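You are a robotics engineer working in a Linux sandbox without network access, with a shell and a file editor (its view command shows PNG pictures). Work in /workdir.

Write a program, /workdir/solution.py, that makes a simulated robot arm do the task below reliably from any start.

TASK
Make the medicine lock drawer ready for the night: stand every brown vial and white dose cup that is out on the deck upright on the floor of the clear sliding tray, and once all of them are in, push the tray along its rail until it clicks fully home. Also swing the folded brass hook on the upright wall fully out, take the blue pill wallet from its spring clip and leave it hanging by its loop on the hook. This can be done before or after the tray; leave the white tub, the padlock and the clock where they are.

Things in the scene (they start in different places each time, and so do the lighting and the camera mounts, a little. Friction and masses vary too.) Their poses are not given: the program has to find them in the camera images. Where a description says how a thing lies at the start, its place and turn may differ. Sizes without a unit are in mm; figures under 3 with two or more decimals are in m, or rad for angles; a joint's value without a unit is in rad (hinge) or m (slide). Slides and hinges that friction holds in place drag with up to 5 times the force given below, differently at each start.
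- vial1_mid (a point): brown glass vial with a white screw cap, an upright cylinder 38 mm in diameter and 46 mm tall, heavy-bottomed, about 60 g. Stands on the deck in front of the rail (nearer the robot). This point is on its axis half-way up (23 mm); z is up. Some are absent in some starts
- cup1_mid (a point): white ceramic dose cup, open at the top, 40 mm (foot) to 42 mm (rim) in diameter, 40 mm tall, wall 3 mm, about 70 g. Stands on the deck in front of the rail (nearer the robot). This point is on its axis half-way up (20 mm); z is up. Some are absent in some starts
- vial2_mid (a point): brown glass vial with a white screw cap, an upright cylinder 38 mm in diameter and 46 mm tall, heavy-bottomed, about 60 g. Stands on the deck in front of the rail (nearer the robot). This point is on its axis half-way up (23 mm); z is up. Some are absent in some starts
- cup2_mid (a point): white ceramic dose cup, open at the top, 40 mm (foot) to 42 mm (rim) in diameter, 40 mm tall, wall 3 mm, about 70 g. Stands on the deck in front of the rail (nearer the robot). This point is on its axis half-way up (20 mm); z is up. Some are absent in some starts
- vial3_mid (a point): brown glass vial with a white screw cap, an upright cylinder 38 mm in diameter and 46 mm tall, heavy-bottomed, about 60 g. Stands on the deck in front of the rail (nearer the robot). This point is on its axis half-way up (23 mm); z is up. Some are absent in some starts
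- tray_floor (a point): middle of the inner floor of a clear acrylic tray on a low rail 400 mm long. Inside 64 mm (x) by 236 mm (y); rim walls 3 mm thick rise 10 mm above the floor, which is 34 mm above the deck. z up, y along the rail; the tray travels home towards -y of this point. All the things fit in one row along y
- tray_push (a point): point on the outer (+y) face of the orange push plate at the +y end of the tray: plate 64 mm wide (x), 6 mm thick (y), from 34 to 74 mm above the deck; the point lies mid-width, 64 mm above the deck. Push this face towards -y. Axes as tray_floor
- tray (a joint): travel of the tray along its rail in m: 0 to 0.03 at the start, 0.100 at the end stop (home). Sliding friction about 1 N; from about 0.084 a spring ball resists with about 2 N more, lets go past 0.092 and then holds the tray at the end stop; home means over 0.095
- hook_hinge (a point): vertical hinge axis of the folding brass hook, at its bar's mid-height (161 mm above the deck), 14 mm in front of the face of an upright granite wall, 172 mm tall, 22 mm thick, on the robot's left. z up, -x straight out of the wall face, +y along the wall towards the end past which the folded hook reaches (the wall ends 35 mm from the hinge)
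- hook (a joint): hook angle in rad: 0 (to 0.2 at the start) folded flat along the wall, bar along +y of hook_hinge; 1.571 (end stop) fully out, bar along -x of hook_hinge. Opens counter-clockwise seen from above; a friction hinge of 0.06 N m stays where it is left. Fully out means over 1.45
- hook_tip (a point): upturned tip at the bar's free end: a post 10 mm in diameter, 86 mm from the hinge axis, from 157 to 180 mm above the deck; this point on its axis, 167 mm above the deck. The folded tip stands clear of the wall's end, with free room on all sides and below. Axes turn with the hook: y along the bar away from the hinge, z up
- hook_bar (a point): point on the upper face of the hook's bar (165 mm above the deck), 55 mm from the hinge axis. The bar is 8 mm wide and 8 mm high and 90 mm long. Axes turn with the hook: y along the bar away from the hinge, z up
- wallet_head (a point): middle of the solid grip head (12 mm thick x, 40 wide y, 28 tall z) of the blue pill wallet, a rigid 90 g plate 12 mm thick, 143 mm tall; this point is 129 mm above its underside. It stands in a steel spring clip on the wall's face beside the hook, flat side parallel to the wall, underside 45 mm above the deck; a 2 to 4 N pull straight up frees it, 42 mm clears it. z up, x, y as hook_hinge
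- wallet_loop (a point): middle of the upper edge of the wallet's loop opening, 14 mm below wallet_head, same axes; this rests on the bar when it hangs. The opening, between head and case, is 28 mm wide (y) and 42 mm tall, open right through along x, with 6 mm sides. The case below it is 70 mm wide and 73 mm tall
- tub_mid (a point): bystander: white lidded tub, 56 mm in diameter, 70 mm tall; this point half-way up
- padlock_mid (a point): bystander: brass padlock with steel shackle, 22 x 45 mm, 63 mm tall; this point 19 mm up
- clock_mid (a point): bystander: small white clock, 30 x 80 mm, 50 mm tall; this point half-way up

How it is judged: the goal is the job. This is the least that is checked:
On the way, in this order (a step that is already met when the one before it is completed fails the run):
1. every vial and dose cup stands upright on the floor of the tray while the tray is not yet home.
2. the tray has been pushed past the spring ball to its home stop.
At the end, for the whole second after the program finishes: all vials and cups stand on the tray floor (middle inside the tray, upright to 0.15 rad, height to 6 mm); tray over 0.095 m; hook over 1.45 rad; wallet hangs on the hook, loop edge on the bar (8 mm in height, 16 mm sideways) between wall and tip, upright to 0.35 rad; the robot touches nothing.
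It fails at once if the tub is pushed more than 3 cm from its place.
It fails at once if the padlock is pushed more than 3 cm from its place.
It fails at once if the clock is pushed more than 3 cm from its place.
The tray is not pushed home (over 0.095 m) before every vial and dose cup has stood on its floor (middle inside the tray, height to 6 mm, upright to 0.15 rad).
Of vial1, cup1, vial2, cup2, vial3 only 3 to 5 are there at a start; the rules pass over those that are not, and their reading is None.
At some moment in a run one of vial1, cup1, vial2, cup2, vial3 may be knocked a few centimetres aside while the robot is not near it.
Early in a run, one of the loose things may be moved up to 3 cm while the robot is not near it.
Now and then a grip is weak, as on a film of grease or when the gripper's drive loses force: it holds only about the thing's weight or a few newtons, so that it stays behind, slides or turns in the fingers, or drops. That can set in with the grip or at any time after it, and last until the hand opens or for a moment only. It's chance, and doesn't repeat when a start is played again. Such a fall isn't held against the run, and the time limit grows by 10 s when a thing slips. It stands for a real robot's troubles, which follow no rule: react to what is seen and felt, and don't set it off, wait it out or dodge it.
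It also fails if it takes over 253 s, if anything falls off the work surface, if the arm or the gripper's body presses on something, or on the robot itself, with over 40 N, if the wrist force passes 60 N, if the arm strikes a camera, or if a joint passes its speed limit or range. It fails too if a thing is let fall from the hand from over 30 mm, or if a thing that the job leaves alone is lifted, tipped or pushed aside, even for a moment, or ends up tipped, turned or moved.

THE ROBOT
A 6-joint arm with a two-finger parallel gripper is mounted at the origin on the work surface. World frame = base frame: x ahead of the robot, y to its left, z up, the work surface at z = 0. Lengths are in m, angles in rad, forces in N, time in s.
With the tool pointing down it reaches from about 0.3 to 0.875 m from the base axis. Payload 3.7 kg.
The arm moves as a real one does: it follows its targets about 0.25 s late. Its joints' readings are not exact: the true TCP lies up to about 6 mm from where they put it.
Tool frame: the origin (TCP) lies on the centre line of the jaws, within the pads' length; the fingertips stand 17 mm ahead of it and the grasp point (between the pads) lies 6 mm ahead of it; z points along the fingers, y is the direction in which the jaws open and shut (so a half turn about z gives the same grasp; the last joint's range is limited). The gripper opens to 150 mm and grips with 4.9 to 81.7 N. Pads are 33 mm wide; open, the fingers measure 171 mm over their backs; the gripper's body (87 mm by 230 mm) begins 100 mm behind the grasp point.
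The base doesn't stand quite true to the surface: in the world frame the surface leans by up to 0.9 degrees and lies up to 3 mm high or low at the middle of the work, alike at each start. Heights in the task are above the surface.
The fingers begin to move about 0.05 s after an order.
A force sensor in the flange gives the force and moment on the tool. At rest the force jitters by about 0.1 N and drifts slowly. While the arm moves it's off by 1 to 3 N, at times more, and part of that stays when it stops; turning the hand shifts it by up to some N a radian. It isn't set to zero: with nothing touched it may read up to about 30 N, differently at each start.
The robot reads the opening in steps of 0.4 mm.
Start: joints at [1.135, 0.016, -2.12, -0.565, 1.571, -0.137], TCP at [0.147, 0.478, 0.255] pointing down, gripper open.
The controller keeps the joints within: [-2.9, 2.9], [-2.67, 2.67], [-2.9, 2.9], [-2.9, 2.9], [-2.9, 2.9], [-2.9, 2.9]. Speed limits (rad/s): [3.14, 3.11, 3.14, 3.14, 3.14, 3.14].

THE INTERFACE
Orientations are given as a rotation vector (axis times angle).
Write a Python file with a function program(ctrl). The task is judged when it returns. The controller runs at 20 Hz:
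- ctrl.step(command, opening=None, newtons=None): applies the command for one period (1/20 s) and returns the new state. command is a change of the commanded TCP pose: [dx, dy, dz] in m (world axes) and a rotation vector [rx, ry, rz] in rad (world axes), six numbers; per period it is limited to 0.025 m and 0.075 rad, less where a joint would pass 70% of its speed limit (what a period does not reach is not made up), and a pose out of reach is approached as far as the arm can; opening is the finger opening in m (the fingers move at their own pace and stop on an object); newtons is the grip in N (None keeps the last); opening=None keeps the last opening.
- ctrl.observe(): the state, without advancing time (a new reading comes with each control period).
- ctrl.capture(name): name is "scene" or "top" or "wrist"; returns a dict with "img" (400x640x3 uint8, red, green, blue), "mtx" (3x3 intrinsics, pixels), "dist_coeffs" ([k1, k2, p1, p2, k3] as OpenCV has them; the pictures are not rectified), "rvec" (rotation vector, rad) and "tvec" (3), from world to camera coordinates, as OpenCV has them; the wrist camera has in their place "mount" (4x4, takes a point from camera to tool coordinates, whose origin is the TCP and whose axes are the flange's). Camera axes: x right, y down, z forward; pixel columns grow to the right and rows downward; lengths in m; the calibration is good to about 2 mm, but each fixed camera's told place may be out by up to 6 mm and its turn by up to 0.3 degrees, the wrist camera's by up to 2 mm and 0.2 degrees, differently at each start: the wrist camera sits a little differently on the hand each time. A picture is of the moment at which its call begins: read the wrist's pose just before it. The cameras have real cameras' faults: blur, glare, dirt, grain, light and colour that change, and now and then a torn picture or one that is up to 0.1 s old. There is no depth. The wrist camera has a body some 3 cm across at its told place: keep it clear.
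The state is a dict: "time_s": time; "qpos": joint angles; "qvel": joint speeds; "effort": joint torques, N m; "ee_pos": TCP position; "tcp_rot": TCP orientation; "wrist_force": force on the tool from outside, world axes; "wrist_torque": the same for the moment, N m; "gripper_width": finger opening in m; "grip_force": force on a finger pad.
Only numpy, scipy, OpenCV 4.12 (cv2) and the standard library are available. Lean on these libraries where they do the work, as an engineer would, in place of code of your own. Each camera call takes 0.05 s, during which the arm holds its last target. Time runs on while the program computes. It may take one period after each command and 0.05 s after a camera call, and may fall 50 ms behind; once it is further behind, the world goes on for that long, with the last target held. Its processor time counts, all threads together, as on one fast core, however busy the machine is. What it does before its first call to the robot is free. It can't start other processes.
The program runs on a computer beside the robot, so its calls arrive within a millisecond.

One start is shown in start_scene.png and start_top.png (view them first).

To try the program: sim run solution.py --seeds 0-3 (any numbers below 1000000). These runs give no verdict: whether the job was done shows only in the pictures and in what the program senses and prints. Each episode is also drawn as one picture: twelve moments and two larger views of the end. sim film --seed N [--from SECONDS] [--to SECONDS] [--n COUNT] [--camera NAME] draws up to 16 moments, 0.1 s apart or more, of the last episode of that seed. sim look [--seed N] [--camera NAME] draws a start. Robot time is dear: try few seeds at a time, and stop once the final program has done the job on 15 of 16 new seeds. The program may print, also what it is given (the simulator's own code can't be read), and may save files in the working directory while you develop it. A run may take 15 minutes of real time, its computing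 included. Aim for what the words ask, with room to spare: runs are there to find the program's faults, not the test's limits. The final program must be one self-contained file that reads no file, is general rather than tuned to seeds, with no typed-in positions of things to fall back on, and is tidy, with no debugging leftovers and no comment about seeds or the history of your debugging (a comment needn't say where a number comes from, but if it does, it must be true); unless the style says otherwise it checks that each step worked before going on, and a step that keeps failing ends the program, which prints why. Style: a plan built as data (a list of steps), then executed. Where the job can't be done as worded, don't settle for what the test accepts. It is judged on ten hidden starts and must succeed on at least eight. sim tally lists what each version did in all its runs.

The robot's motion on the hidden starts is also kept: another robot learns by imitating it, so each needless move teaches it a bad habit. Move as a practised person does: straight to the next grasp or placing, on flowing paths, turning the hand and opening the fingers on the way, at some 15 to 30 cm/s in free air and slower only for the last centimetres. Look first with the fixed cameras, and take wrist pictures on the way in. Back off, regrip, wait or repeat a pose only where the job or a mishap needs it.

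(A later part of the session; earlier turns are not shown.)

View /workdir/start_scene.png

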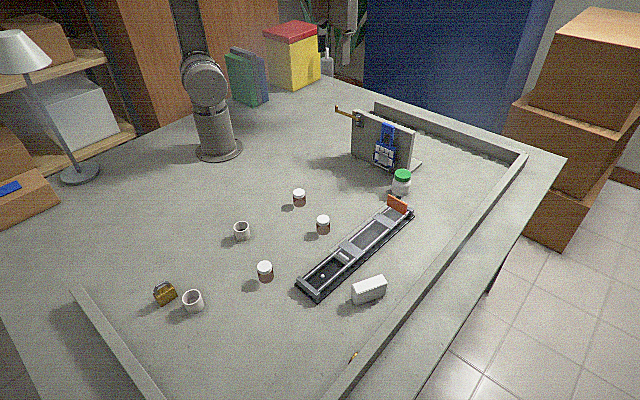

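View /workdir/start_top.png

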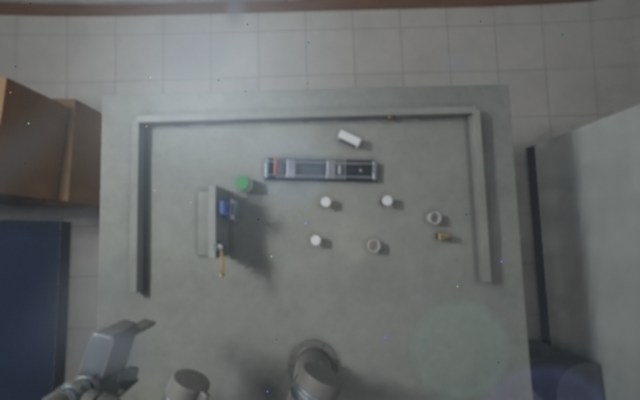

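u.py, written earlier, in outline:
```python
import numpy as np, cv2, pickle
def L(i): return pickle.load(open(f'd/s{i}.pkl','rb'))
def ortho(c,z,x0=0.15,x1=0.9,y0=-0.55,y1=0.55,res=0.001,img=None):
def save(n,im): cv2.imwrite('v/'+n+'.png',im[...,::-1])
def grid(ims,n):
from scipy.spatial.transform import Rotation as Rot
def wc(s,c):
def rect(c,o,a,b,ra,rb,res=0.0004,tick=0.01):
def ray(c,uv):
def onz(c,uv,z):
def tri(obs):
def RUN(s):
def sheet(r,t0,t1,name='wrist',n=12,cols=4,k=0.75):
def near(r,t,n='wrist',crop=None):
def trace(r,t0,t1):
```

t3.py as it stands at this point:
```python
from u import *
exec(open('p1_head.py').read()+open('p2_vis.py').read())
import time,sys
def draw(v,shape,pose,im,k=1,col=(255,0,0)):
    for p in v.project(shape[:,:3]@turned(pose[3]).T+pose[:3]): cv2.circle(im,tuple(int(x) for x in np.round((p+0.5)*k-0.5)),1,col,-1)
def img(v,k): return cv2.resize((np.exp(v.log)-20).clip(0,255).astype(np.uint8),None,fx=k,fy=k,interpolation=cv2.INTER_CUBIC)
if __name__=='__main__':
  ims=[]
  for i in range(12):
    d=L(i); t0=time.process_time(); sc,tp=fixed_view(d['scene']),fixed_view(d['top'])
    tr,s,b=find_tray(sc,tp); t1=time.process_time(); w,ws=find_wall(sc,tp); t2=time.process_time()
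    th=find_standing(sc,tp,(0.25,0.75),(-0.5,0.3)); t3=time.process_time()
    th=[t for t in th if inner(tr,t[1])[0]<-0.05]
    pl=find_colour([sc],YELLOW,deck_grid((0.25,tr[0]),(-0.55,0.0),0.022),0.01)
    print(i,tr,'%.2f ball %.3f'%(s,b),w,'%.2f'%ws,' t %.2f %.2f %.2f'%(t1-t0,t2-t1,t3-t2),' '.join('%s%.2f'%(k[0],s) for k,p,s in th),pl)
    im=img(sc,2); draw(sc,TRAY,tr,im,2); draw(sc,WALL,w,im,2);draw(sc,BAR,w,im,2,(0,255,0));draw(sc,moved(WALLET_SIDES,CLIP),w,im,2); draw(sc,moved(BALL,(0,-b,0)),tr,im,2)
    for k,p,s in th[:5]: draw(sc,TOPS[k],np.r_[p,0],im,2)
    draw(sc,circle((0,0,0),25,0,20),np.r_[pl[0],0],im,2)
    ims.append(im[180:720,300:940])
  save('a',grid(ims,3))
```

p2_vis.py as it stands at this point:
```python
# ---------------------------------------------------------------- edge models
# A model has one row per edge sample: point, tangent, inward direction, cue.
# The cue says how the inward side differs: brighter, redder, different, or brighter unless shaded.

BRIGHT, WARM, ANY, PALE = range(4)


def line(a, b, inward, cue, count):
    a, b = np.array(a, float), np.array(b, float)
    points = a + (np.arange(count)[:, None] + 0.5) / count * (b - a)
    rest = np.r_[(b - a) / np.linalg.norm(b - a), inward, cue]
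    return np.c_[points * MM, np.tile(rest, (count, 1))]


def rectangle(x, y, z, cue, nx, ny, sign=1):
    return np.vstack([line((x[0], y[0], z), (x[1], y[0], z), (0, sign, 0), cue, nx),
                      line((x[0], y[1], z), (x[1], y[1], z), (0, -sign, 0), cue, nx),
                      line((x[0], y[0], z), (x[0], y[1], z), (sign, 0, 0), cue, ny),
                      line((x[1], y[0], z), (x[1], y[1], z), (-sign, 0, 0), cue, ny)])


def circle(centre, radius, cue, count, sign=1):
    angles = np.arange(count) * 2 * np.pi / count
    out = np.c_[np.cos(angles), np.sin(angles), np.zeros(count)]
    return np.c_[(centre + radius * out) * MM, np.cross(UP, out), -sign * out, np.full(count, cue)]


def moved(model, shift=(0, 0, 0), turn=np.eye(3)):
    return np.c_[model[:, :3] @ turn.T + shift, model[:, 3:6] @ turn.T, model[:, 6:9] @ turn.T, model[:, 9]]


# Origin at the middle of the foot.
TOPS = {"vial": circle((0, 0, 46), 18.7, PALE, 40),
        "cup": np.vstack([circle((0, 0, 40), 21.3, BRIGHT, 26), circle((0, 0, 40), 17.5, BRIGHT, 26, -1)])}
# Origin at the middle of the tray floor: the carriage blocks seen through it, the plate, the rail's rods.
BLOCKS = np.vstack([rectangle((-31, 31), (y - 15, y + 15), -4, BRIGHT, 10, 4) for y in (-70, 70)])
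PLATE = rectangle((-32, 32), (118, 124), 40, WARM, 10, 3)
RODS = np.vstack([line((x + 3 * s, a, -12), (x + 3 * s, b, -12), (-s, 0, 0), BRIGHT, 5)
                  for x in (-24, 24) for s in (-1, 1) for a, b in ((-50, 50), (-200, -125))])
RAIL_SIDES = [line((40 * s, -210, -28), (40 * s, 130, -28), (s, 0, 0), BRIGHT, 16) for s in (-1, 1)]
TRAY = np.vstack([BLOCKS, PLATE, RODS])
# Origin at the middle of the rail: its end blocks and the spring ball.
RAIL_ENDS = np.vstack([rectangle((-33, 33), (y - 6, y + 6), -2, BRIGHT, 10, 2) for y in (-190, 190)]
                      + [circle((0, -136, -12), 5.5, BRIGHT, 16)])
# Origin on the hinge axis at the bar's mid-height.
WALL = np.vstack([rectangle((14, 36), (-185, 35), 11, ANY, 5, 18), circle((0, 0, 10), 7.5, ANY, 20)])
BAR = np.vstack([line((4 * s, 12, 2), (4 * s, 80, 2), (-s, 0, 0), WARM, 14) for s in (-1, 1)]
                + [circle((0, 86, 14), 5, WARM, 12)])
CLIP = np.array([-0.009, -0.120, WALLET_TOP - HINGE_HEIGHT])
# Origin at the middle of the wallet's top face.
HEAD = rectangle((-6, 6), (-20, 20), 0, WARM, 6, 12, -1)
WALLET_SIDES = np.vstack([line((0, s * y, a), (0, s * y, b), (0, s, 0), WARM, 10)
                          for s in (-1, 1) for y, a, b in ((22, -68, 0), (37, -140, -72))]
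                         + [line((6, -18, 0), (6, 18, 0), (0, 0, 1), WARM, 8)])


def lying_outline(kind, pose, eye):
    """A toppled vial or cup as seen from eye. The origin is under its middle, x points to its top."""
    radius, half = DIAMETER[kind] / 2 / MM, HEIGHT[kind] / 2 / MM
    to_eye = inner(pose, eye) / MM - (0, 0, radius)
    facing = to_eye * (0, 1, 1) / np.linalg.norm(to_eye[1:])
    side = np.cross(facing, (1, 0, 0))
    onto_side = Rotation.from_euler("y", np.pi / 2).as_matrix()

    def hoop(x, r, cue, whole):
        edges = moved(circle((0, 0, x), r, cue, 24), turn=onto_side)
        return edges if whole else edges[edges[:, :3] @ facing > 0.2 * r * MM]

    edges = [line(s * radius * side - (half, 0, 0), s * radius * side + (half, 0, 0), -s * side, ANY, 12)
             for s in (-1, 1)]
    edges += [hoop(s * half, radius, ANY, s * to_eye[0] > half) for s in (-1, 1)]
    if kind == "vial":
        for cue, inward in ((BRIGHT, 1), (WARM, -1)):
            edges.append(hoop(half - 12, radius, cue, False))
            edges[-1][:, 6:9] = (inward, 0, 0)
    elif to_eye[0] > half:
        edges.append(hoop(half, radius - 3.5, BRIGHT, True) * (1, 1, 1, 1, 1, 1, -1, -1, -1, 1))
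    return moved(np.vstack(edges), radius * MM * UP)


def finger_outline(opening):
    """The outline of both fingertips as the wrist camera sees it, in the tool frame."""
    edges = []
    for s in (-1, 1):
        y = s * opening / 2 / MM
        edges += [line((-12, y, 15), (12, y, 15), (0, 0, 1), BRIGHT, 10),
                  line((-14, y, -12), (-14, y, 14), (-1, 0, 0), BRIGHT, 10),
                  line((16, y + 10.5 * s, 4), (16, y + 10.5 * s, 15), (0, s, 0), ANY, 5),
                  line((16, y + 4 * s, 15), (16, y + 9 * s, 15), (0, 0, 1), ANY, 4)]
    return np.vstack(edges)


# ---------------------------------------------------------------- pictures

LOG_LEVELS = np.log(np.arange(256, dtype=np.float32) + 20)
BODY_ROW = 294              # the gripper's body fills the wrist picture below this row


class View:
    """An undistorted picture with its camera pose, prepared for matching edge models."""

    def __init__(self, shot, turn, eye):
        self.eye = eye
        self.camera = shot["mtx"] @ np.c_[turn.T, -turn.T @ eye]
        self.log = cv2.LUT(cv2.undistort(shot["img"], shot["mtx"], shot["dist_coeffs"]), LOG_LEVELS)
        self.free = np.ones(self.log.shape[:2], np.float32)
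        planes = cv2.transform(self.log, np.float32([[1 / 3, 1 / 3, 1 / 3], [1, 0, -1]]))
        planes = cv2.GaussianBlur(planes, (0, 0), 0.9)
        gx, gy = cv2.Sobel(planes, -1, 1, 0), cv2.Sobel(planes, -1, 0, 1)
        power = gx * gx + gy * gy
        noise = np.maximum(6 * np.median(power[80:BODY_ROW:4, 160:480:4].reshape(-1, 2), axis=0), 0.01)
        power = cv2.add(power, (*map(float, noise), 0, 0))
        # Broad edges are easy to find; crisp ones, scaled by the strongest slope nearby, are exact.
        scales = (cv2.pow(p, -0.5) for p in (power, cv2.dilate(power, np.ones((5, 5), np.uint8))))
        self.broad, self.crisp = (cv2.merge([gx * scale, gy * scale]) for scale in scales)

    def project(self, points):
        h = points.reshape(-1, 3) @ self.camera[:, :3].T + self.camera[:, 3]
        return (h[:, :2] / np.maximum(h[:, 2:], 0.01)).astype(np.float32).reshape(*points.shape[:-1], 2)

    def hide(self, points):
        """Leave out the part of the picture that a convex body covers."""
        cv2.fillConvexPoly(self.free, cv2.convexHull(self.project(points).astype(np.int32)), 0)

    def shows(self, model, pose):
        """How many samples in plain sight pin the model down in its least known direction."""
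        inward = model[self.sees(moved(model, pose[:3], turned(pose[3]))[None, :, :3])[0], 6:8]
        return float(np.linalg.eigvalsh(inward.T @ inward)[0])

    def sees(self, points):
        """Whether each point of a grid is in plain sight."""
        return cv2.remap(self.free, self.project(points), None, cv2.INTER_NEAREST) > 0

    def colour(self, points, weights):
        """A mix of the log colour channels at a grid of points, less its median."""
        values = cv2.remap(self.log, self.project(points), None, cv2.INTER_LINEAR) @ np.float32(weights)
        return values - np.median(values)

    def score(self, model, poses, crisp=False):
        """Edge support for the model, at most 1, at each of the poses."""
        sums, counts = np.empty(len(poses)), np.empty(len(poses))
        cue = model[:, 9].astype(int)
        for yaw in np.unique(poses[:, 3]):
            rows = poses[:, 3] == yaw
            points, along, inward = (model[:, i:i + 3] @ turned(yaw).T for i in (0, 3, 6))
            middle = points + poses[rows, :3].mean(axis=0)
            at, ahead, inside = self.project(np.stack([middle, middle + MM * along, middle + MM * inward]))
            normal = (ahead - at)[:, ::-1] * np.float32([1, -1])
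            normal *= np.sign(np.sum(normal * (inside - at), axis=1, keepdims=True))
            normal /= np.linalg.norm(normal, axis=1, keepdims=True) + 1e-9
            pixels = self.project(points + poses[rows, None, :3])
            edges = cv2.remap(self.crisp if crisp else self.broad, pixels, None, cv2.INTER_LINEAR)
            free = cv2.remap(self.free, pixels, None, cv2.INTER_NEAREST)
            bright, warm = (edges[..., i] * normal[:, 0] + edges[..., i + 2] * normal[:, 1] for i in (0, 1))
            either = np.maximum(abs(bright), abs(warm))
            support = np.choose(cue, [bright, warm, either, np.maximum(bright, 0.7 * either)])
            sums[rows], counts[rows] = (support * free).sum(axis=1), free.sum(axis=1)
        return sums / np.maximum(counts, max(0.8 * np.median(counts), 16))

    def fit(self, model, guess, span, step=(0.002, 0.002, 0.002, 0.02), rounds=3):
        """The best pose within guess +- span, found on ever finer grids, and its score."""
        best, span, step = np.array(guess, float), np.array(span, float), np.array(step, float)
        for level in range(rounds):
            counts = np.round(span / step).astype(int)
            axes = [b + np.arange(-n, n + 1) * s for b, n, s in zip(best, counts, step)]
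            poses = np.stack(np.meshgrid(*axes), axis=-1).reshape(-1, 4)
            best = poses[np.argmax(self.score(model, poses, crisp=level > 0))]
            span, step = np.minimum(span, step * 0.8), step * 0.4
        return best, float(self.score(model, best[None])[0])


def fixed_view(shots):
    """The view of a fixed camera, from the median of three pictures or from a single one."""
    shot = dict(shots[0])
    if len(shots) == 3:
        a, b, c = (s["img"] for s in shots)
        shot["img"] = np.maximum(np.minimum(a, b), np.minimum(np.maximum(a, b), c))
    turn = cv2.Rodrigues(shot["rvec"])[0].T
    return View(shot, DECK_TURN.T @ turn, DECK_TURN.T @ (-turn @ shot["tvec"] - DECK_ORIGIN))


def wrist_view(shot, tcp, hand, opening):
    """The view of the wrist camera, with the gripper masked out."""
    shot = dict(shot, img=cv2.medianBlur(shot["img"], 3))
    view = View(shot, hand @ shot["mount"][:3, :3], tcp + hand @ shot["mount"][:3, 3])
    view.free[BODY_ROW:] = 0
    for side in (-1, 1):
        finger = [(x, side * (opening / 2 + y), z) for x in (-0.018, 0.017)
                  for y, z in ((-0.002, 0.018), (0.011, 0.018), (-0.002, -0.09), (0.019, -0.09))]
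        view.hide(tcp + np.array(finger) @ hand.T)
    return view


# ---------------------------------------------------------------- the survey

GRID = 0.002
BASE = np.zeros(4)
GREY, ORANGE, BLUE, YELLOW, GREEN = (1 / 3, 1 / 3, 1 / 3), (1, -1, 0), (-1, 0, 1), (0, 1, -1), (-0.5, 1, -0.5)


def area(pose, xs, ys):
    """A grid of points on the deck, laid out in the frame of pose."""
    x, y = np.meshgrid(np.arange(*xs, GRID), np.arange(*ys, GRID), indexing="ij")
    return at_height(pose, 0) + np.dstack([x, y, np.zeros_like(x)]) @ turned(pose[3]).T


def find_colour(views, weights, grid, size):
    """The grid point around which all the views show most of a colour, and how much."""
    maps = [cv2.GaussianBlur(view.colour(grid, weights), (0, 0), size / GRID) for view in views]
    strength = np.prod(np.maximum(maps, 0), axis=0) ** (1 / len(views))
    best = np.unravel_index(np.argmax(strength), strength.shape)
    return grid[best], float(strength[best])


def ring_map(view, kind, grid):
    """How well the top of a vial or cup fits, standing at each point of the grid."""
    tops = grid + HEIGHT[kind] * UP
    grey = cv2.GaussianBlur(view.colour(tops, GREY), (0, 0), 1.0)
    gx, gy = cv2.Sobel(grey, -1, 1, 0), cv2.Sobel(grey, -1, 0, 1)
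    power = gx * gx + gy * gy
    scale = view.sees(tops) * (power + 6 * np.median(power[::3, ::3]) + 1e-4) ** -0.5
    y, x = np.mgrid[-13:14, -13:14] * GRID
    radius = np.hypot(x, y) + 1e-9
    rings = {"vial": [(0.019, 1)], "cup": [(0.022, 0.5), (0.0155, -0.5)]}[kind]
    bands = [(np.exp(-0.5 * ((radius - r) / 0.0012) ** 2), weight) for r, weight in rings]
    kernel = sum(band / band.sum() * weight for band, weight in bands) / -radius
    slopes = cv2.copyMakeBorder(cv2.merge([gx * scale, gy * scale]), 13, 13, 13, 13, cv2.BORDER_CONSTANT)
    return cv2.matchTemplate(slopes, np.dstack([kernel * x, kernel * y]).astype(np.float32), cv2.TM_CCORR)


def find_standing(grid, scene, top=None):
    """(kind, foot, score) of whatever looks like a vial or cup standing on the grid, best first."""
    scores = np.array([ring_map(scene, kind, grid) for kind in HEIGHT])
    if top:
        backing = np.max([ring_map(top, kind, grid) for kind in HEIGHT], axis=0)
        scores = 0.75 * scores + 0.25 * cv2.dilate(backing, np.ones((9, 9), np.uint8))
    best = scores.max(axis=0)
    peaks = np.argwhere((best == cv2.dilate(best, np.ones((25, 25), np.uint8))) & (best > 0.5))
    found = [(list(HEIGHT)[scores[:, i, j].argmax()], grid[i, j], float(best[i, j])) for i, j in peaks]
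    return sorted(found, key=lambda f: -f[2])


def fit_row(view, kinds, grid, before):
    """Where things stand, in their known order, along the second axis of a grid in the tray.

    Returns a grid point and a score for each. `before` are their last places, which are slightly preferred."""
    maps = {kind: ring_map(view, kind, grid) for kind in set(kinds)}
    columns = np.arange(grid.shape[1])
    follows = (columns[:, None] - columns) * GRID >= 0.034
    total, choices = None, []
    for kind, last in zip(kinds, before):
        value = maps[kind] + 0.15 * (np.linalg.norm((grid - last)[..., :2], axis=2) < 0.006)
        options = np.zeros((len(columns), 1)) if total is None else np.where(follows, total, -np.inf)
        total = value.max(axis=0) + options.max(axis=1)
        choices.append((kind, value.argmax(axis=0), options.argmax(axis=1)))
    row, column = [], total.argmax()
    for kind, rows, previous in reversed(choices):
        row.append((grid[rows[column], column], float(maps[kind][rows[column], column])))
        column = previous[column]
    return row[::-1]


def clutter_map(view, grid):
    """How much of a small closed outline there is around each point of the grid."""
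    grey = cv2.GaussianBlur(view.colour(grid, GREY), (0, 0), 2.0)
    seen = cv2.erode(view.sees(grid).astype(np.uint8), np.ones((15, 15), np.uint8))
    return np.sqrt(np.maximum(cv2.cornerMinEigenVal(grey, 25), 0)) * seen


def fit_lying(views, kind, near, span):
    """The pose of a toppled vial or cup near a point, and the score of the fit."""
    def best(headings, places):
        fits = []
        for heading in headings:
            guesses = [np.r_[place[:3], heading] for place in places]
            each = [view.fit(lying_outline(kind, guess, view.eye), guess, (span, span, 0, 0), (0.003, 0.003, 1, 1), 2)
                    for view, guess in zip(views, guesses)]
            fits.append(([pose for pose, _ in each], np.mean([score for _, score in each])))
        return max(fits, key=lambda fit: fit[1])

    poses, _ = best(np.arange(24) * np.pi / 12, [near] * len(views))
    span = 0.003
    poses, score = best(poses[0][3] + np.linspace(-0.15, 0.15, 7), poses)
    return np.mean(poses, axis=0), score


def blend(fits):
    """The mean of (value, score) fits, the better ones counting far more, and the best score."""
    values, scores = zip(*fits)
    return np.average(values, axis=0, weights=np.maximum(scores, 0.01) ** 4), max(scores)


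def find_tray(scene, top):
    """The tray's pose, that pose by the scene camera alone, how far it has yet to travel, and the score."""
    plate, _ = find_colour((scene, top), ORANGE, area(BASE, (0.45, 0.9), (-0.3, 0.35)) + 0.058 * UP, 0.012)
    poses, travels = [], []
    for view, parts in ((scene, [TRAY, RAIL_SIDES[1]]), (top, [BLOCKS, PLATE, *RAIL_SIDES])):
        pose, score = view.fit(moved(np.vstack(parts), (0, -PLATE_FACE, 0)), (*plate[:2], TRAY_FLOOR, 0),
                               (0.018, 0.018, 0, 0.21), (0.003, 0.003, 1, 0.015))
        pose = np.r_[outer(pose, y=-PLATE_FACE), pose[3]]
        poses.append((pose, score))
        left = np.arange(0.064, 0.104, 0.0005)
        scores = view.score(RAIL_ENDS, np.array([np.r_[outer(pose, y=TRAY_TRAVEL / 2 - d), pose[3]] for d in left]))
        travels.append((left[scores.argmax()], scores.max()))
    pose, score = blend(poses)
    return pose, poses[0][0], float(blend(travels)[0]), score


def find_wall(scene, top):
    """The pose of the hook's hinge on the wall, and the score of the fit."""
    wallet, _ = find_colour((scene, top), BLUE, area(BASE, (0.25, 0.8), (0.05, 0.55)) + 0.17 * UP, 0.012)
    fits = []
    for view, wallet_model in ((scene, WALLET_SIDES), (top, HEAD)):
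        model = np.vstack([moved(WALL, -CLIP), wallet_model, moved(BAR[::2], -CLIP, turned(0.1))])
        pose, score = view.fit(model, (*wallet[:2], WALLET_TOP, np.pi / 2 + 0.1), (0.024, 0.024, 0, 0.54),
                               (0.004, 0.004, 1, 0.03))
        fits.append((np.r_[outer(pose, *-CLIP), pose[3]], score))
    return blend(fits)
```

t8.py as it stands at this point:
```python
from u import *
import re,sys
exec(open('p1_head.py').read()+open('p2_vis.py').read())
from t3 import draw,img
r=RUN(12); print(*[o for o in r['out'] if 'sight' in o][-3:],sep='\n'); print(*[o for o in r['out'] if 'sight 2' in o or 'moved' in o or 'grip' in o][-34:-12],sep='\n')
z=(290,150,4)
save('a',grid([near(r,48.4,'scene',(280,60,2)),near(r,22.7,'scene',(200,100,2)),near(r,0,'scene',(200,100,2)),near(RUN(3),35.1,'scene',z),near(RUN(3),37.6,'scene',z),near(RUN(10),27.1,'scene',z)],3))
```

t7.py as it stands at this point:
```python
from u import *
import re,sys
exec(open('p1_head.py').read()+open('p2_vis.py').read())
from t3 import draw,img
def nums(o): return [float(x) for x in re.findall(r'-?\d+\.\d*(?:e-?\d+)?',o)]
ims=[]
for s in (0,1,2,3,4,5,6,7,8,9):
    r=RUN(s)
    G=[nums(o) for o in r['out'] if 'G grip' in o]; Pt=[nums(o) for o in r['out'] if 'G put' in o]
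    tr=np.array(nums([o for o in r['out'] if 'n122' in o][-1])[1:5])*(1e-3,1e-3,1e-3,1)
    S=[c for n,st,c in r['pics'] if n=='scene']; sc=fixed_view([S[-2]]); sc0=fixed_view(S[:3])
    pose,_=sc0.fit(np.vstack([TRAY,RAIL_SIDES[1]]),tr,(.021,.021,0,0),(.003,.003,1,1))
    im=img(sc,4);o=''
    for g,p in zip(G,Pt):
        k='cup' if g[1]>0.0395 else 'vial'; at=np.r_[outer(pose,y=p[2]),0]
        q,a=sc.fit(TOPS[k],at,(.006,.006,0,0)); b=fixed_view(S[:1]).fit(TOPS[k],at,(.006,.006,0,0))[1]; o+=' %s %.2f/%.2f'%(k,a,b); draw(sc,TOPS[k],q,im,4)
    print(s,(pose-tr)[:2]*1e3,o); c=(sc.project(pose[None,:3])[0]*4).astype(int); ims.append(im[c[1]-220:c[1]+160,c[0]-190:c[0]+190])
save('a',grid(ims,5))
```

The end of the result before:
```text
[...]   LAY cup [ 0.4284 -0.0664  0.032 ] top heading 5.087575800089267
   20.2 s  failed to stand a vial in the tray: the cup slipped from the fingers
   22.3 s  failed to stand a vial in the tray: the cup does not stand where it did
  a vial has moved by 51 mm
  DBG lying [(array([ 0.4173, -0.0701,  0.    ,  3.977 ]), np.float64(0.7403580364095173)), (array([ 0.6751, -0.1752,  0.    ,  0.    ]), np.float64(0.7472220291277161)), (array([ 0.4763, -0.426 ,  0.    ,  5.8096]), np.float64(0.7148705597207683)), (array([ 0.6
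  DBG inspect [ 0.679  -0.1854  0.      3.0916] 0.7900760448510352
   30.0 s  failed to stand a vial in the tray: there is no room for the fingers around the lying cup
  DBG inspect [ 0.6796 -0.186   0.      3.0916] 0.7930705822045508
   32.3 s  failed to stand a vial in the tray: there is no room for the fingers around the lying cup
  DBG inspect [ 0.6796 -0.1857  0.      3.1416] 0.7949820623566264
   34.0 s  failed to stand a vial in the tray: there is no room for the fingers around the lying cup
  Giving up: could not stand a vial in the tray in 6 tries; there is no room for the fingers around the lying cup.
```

```bash
cd /workdir; python3 -c "
from u import *
a,b,c=RUN(5),RUN(8),RUN(11)
z=(120,130,2)
save('a',grid([near(a,11.8),near(a,13),near(b,12.5),near(b,27),near(b,31,'scene',z),near(b,31,'top',(200,100,2)),near(c,13),near(c,14),near(c,21.5),near(c,25,'scene',z),near(c,25,'top',(200,100,2)),near(c,29)],3))
print(*[o for o in c['out'] if 'sight 1' in o or 'grip' in o or 'lying' in o],sep='\n')"
```

View /workdir/v/a.png

```text
DBG grip 5.5917 0.037733 [ 0.3555 -0.2436  0.0339] [ 0.3542 -0.2437  0.    ]
DBG sight 12.19 n40 [440.3115 -50.6495   0.       0.    ] 0.60 v0.00 [439.5115 -49.1295] False [ 0.4395 -0.049   0.1287]
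DBG sight 12.34 n40 [441.9045 -45.1317   0.       0.    ] 0.62 v0.00 [440.3045 -50.6517] False [ 0.4395 -0.0488  0.1287]
DBG sight 12.49 n40 [435.1608 -56.6212   0.       0.    ] 0.63 v0.01 [440.5208 -49.9012] False [ 0.4395 -0.0488  0.1284]
DBG sight 12.64 n40 [440.6818 -44.7211   0.       0.    ] 0.64 v0.04 [440.2018 -50.4011] False [ 0.4412 -0.0492  0.1248]
DBG sight 12.79 n40 [445.5659 -46.0305   0.       0.    ] 0.63 v0.04 [441.0859 -45.6305] True [ 0.4403 -0.0493  0.1182]
DBG sight 12.94 n40 [439.6266 -44.8527   0.       0.    ] 0.63 v0.02 [441.6266 -45.6527] True [ 0.4408 -0.0489  0.1149]
DBG sight 13.09 n40 [446.0854 -43.4314   0.       0.    ] 0.64 v0.08 [440.9654 -45.4314] True [ 0.4421 -0.047   0.1064]
DBG sight 13.24 n40 [445.8074 -44.1989   0.       0.    ] 0.63 v0.14 [441.4874 -45.3989] True [ 0.4424 -0.0461  0.0888]
DBG grip 13.9917 0.040845 [ 0.4428 -0.0452  0.0338] [ 0.442  -0.0453  0.    ]
DBG lying [(array([ 0.4173, -0.0701,  0.    ,  3.977 ]), np.float64(0.7403580364095173)), (array([ 0.6751, -0.1752,  0.    ,  0.    ]), np.float64(0.7472220291277161)), (array([ 0.4763, -0.426 ,  0.    ,  5.8096]), np.float64(0.7148705597207683)), (array([ 0.679 , -0.1239,  0.    ,  1.259 ]), np.float64(0.7004114207574876))]
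 30.0 s  failed to stand a vial in the tray: there is no room for the fingers around the lying cup
 32.3 s  failed to stand a vial in the tray: there is no room for the fingers around the lying cup
 34.0 s  failed to stand a vial in the tray: there is no room for the fingers around the lying cup
Giving up: could not stand a vial in the tray in 6 tries; there is no room for the fingers around the lying cup.
```

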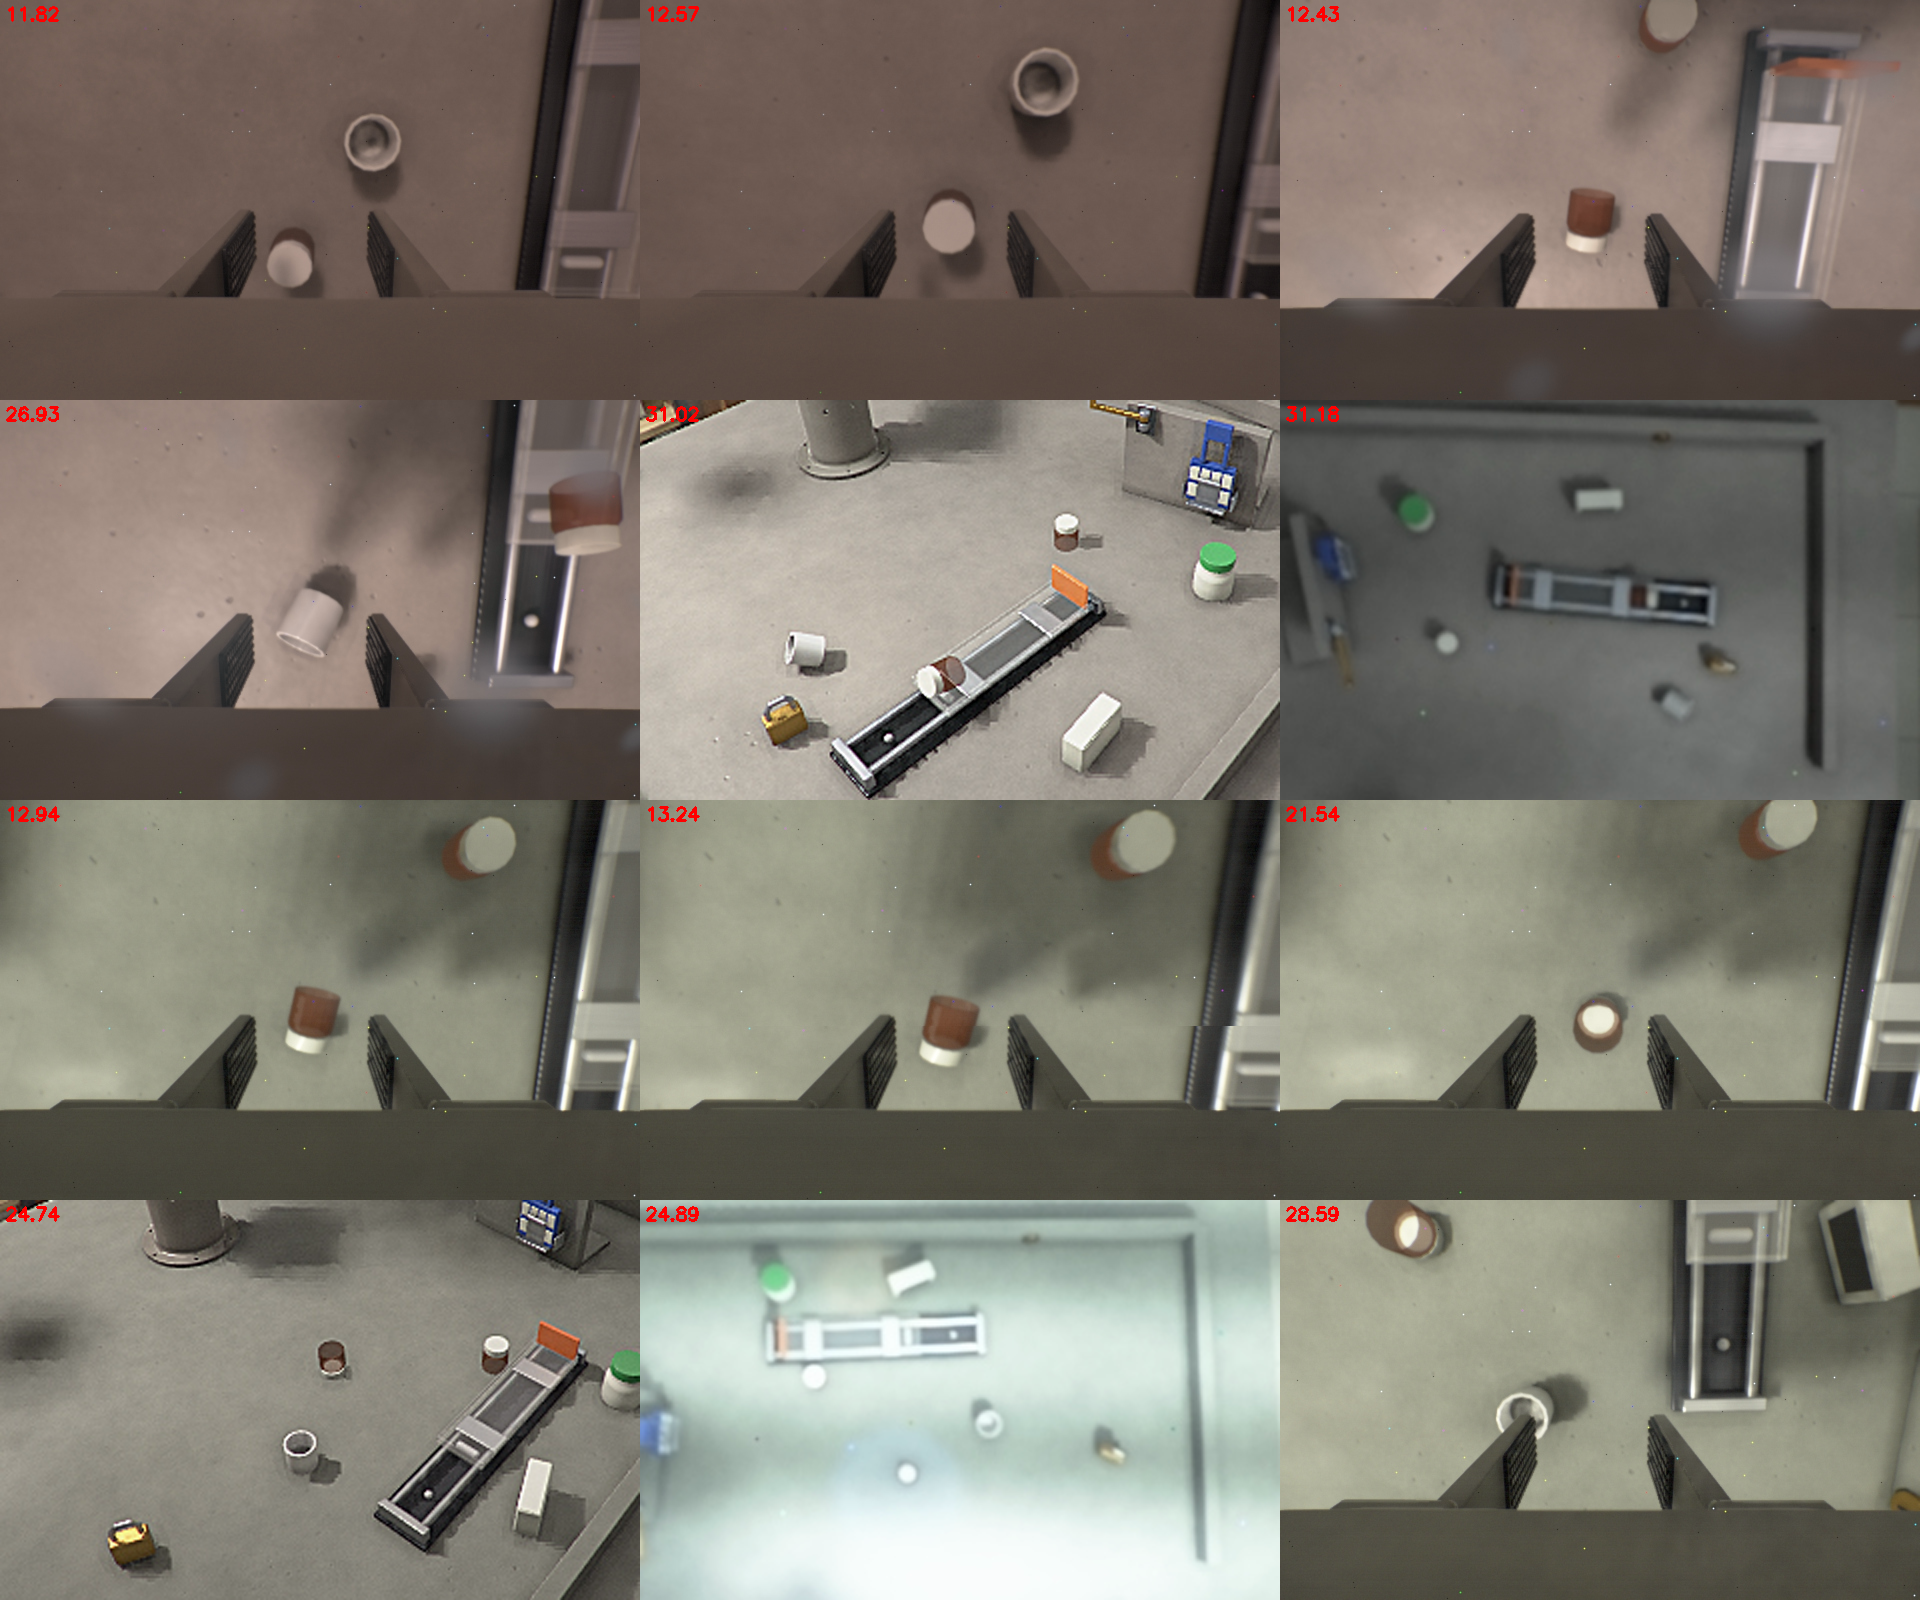

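```bash
cd /workdir; for s in 5 8 11; do cp d/run$s.pkl d/runL$s.pkl; done; python3 - <<'E'
s=open('p2_vis.py').read()
s=s.replace('''def clutter_map(view, grid):
    """How much of a small closed outline there is around each point of the grid."""
    grey = cv2.GaussianBlur(view.colour(grid, GREY), (0, 0), 2.0)
    seen = cv2.erode(view.sees(grid).astype(np.uint8), np.ones((15, 15), np.uint8))
    return np.sqrt(np.maximum(cv2.cornerMinEigenVal(grey, 25), 0)) * seen
''','''def brown_on_top(view, foot):
    """Whether there is brown glass where a standing vial would show its cap."""
    grid = area(np.r_[foot, 0], (-0.05, 0.05), (-0.05, 0.05)) + (foot[2] + HEIGHT["vial"]) * UP
    on_cap = np.linalg.norm((grid - foot)[..., :2], axis=2) < 0.014
    return np.percentile(view.colour(grid, ORANGE)[on_cap], 70) > 0.15


def news_map(now, before, grid):
    """How much of a small closed outline has appeared around each point of the grid, from 0 to 1."""
    new, old = (np.sqrt(abs(cv2.cornerMinEigenVal(cv2.GaussianBlur(view.colour(grid, GREY), (0, 0), 2.0), 25)))
                for view in (now, before))
    seen = cv2.erode(now.sees(grid).astype(np.uint8), np.ones((15, 15), np.uint8))
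    return np.maximum(new - old, 0) / (new + old + 0.03) * seen
''')
open('p2_vis.py','w').write(s)
E
cat > t9.py <<'E'
from u import *
import re,sys
exec(open('p1_head.py').read()+open('p2_vis.py').read().replace('70) > 0.15','70)'))
from t3 import draw,img
def nums(o): return [float(x) for x in re.findall(r'-?\d+\.\d*(?:e-?\d+)?',o)]
def wv(st,c): return wrist_view(c,DECK_TURN.T@(st['ee_pos']-DECK_ORIGIN),DECK_TURN.T@Rot.from_rotvec(st['tcp_rot']).as_matrix(),st['gripper_width'])
for s in ('L8','L11',1,3,4,6,7,9,10,12):
    r=RUN(s); W=[(st,c) for n,st,c in r['pics'] if n=='wrist']; out=[]
    for o in r['out']:
        if ' n40 ' in o:
            n=nums(o)
            if n[5]>0.55:
                st,c=min(W,key=lambda w:abs(w[0]['time_s']-n[0])); out.append(brown_on_top(wv(st,c),np.array(n[1:4])*1e-3))
    print(s,np.array(out).round(2) if type(s)==str else np.percentile(out,[50,95,100]))
ims=[]
for s,t in (('L8',31),('L11',24.7)):
    r=RUN(s); tr=np.array(nums([o for o in r['out'] if 'survey' in o][0])[:4]); grid_=area(tr,(-0.42,0.16),(-0.42,0.42))+0.025*UP
    V=[];N=[]
    for cam in ('scene','top'):
        P=[(st,c) for n,st,c in r['pics'] if n==cam]; now=fixed_view([c for st,c in P if abs(st['time_s']-t)<0.6][:3]); V.append(now); N.append(news_map(now,fixed_view([c for st,c in P[:3]]),grid_))
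    M=cv2.GaussianBlur((N[0]+N[1])/2,(0,0),4); ims+=[np.dstack([(n[::-1,::-1]*255).astype(np.uint8)]*3) for n in N+[M]]
    pk=np.argwhere(M==cv2.dilate(M,np.ones((21,21),np.uint8))); pk=sorted(map(tuple,pk),key=lambda p:-M[p])[:5]
    for p in pk: print(s,grid_[p],M[p],[fit_lying(V,k,at_height(grid_[p],0),0.021) for k in ('cup',)])
save('a',grid(ims,3))
E
python3 t9.py
```

View /workdir/v/a.png

```text
L8 [-0.01 -0.03 -0.04 -0.04 -0.03 -0.03 -0.02 -0.02  0.24  0.25  0.28  0.3   0.29  0.29  0.3 ]
L11 [0.   0.01 0.01 0.01 0.01 0.01 0.02 0.3  0.32 0.32 0.32 0.33 0.33 0.34 0.36]
1 [-0.0108 -0.0042 -0.0018]
3 [-0.0015  0.0023  0.0118]
4 [-0.0379 -0.0358 -0.0358]
6 [-0.0148 -0.0098 -0.0015]
7 [-0.0114 -0.0013 -0.001 ]
9 [0.0307 0.0417 0.0429]
10 [-0.0116  0.0031  0.0074]
12 [-0.0018  0.0057  0.0084]
L8 [0.4832 0.0763 0.025 ] 0.6342096 [(array([0.4919, 0.0811, 0.    , 2.2562]), np.float64(0.8153123002801981))]
L8 [ 0.3909 -0.3327  0.025 ] 0.5687867 [(array([ 0.387 , -0.3375,  0.    ,  5.8096]), np.float64(0.753105513662186))]
L8 [ 0.5248 -0.2431  0.025 ] 0.28447104 [(array([ 0.5401, -0.2548,  0.    ,  6.0714]), np.float64(0.7029546548379781))]
L8 [ 0.5491 -0.3027  0.025 ] 0.19092278 [(array([ 0.5515, -0.312 ,  0.    , -0.05  ]), np.float64(0.7434453207286442))]
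L8 [ 0.6038 -0.2621  0.025 ] 0.12051249 [(array([ 0.605 , -0.2516,  0.    ,  3.877 ]), np.float64(0.7158571111744847))]
L11 [ 0.4188 -0.0692  0.025 ] 0.526509 [(array([ 0.4173, -0.0692,  0.    ,  3.977 ]), np.float64(0.738511150868921))]
L11 [0.603  0.1148 0.025 ] 0.35967907 [(array([0.6006, 0.0935, 0.    , 2.0944]), np.float64(0.7804433453647384))]
L11 [ 0.5314 -0.2117  0.025 ] 0.17825235 [(array([ 0.5206, -0.2228,  0.    ,  3.3034]), np.float64(0.7537834214502931))]
L11 [ 0.4716 -0.4057  0.025 ] 0.14387089 [(array([ 0.4755, -0.4255,  0.    ,  5.8096]), np.float64(0.7173582233146677))]
L11 [ 0.6681 -0.1693  0.025 ] 0.09373529 [(array([ 0.6672, -0.1786,  0.    ,  0.    ]), np.float64(0.7463131192615036))]
```

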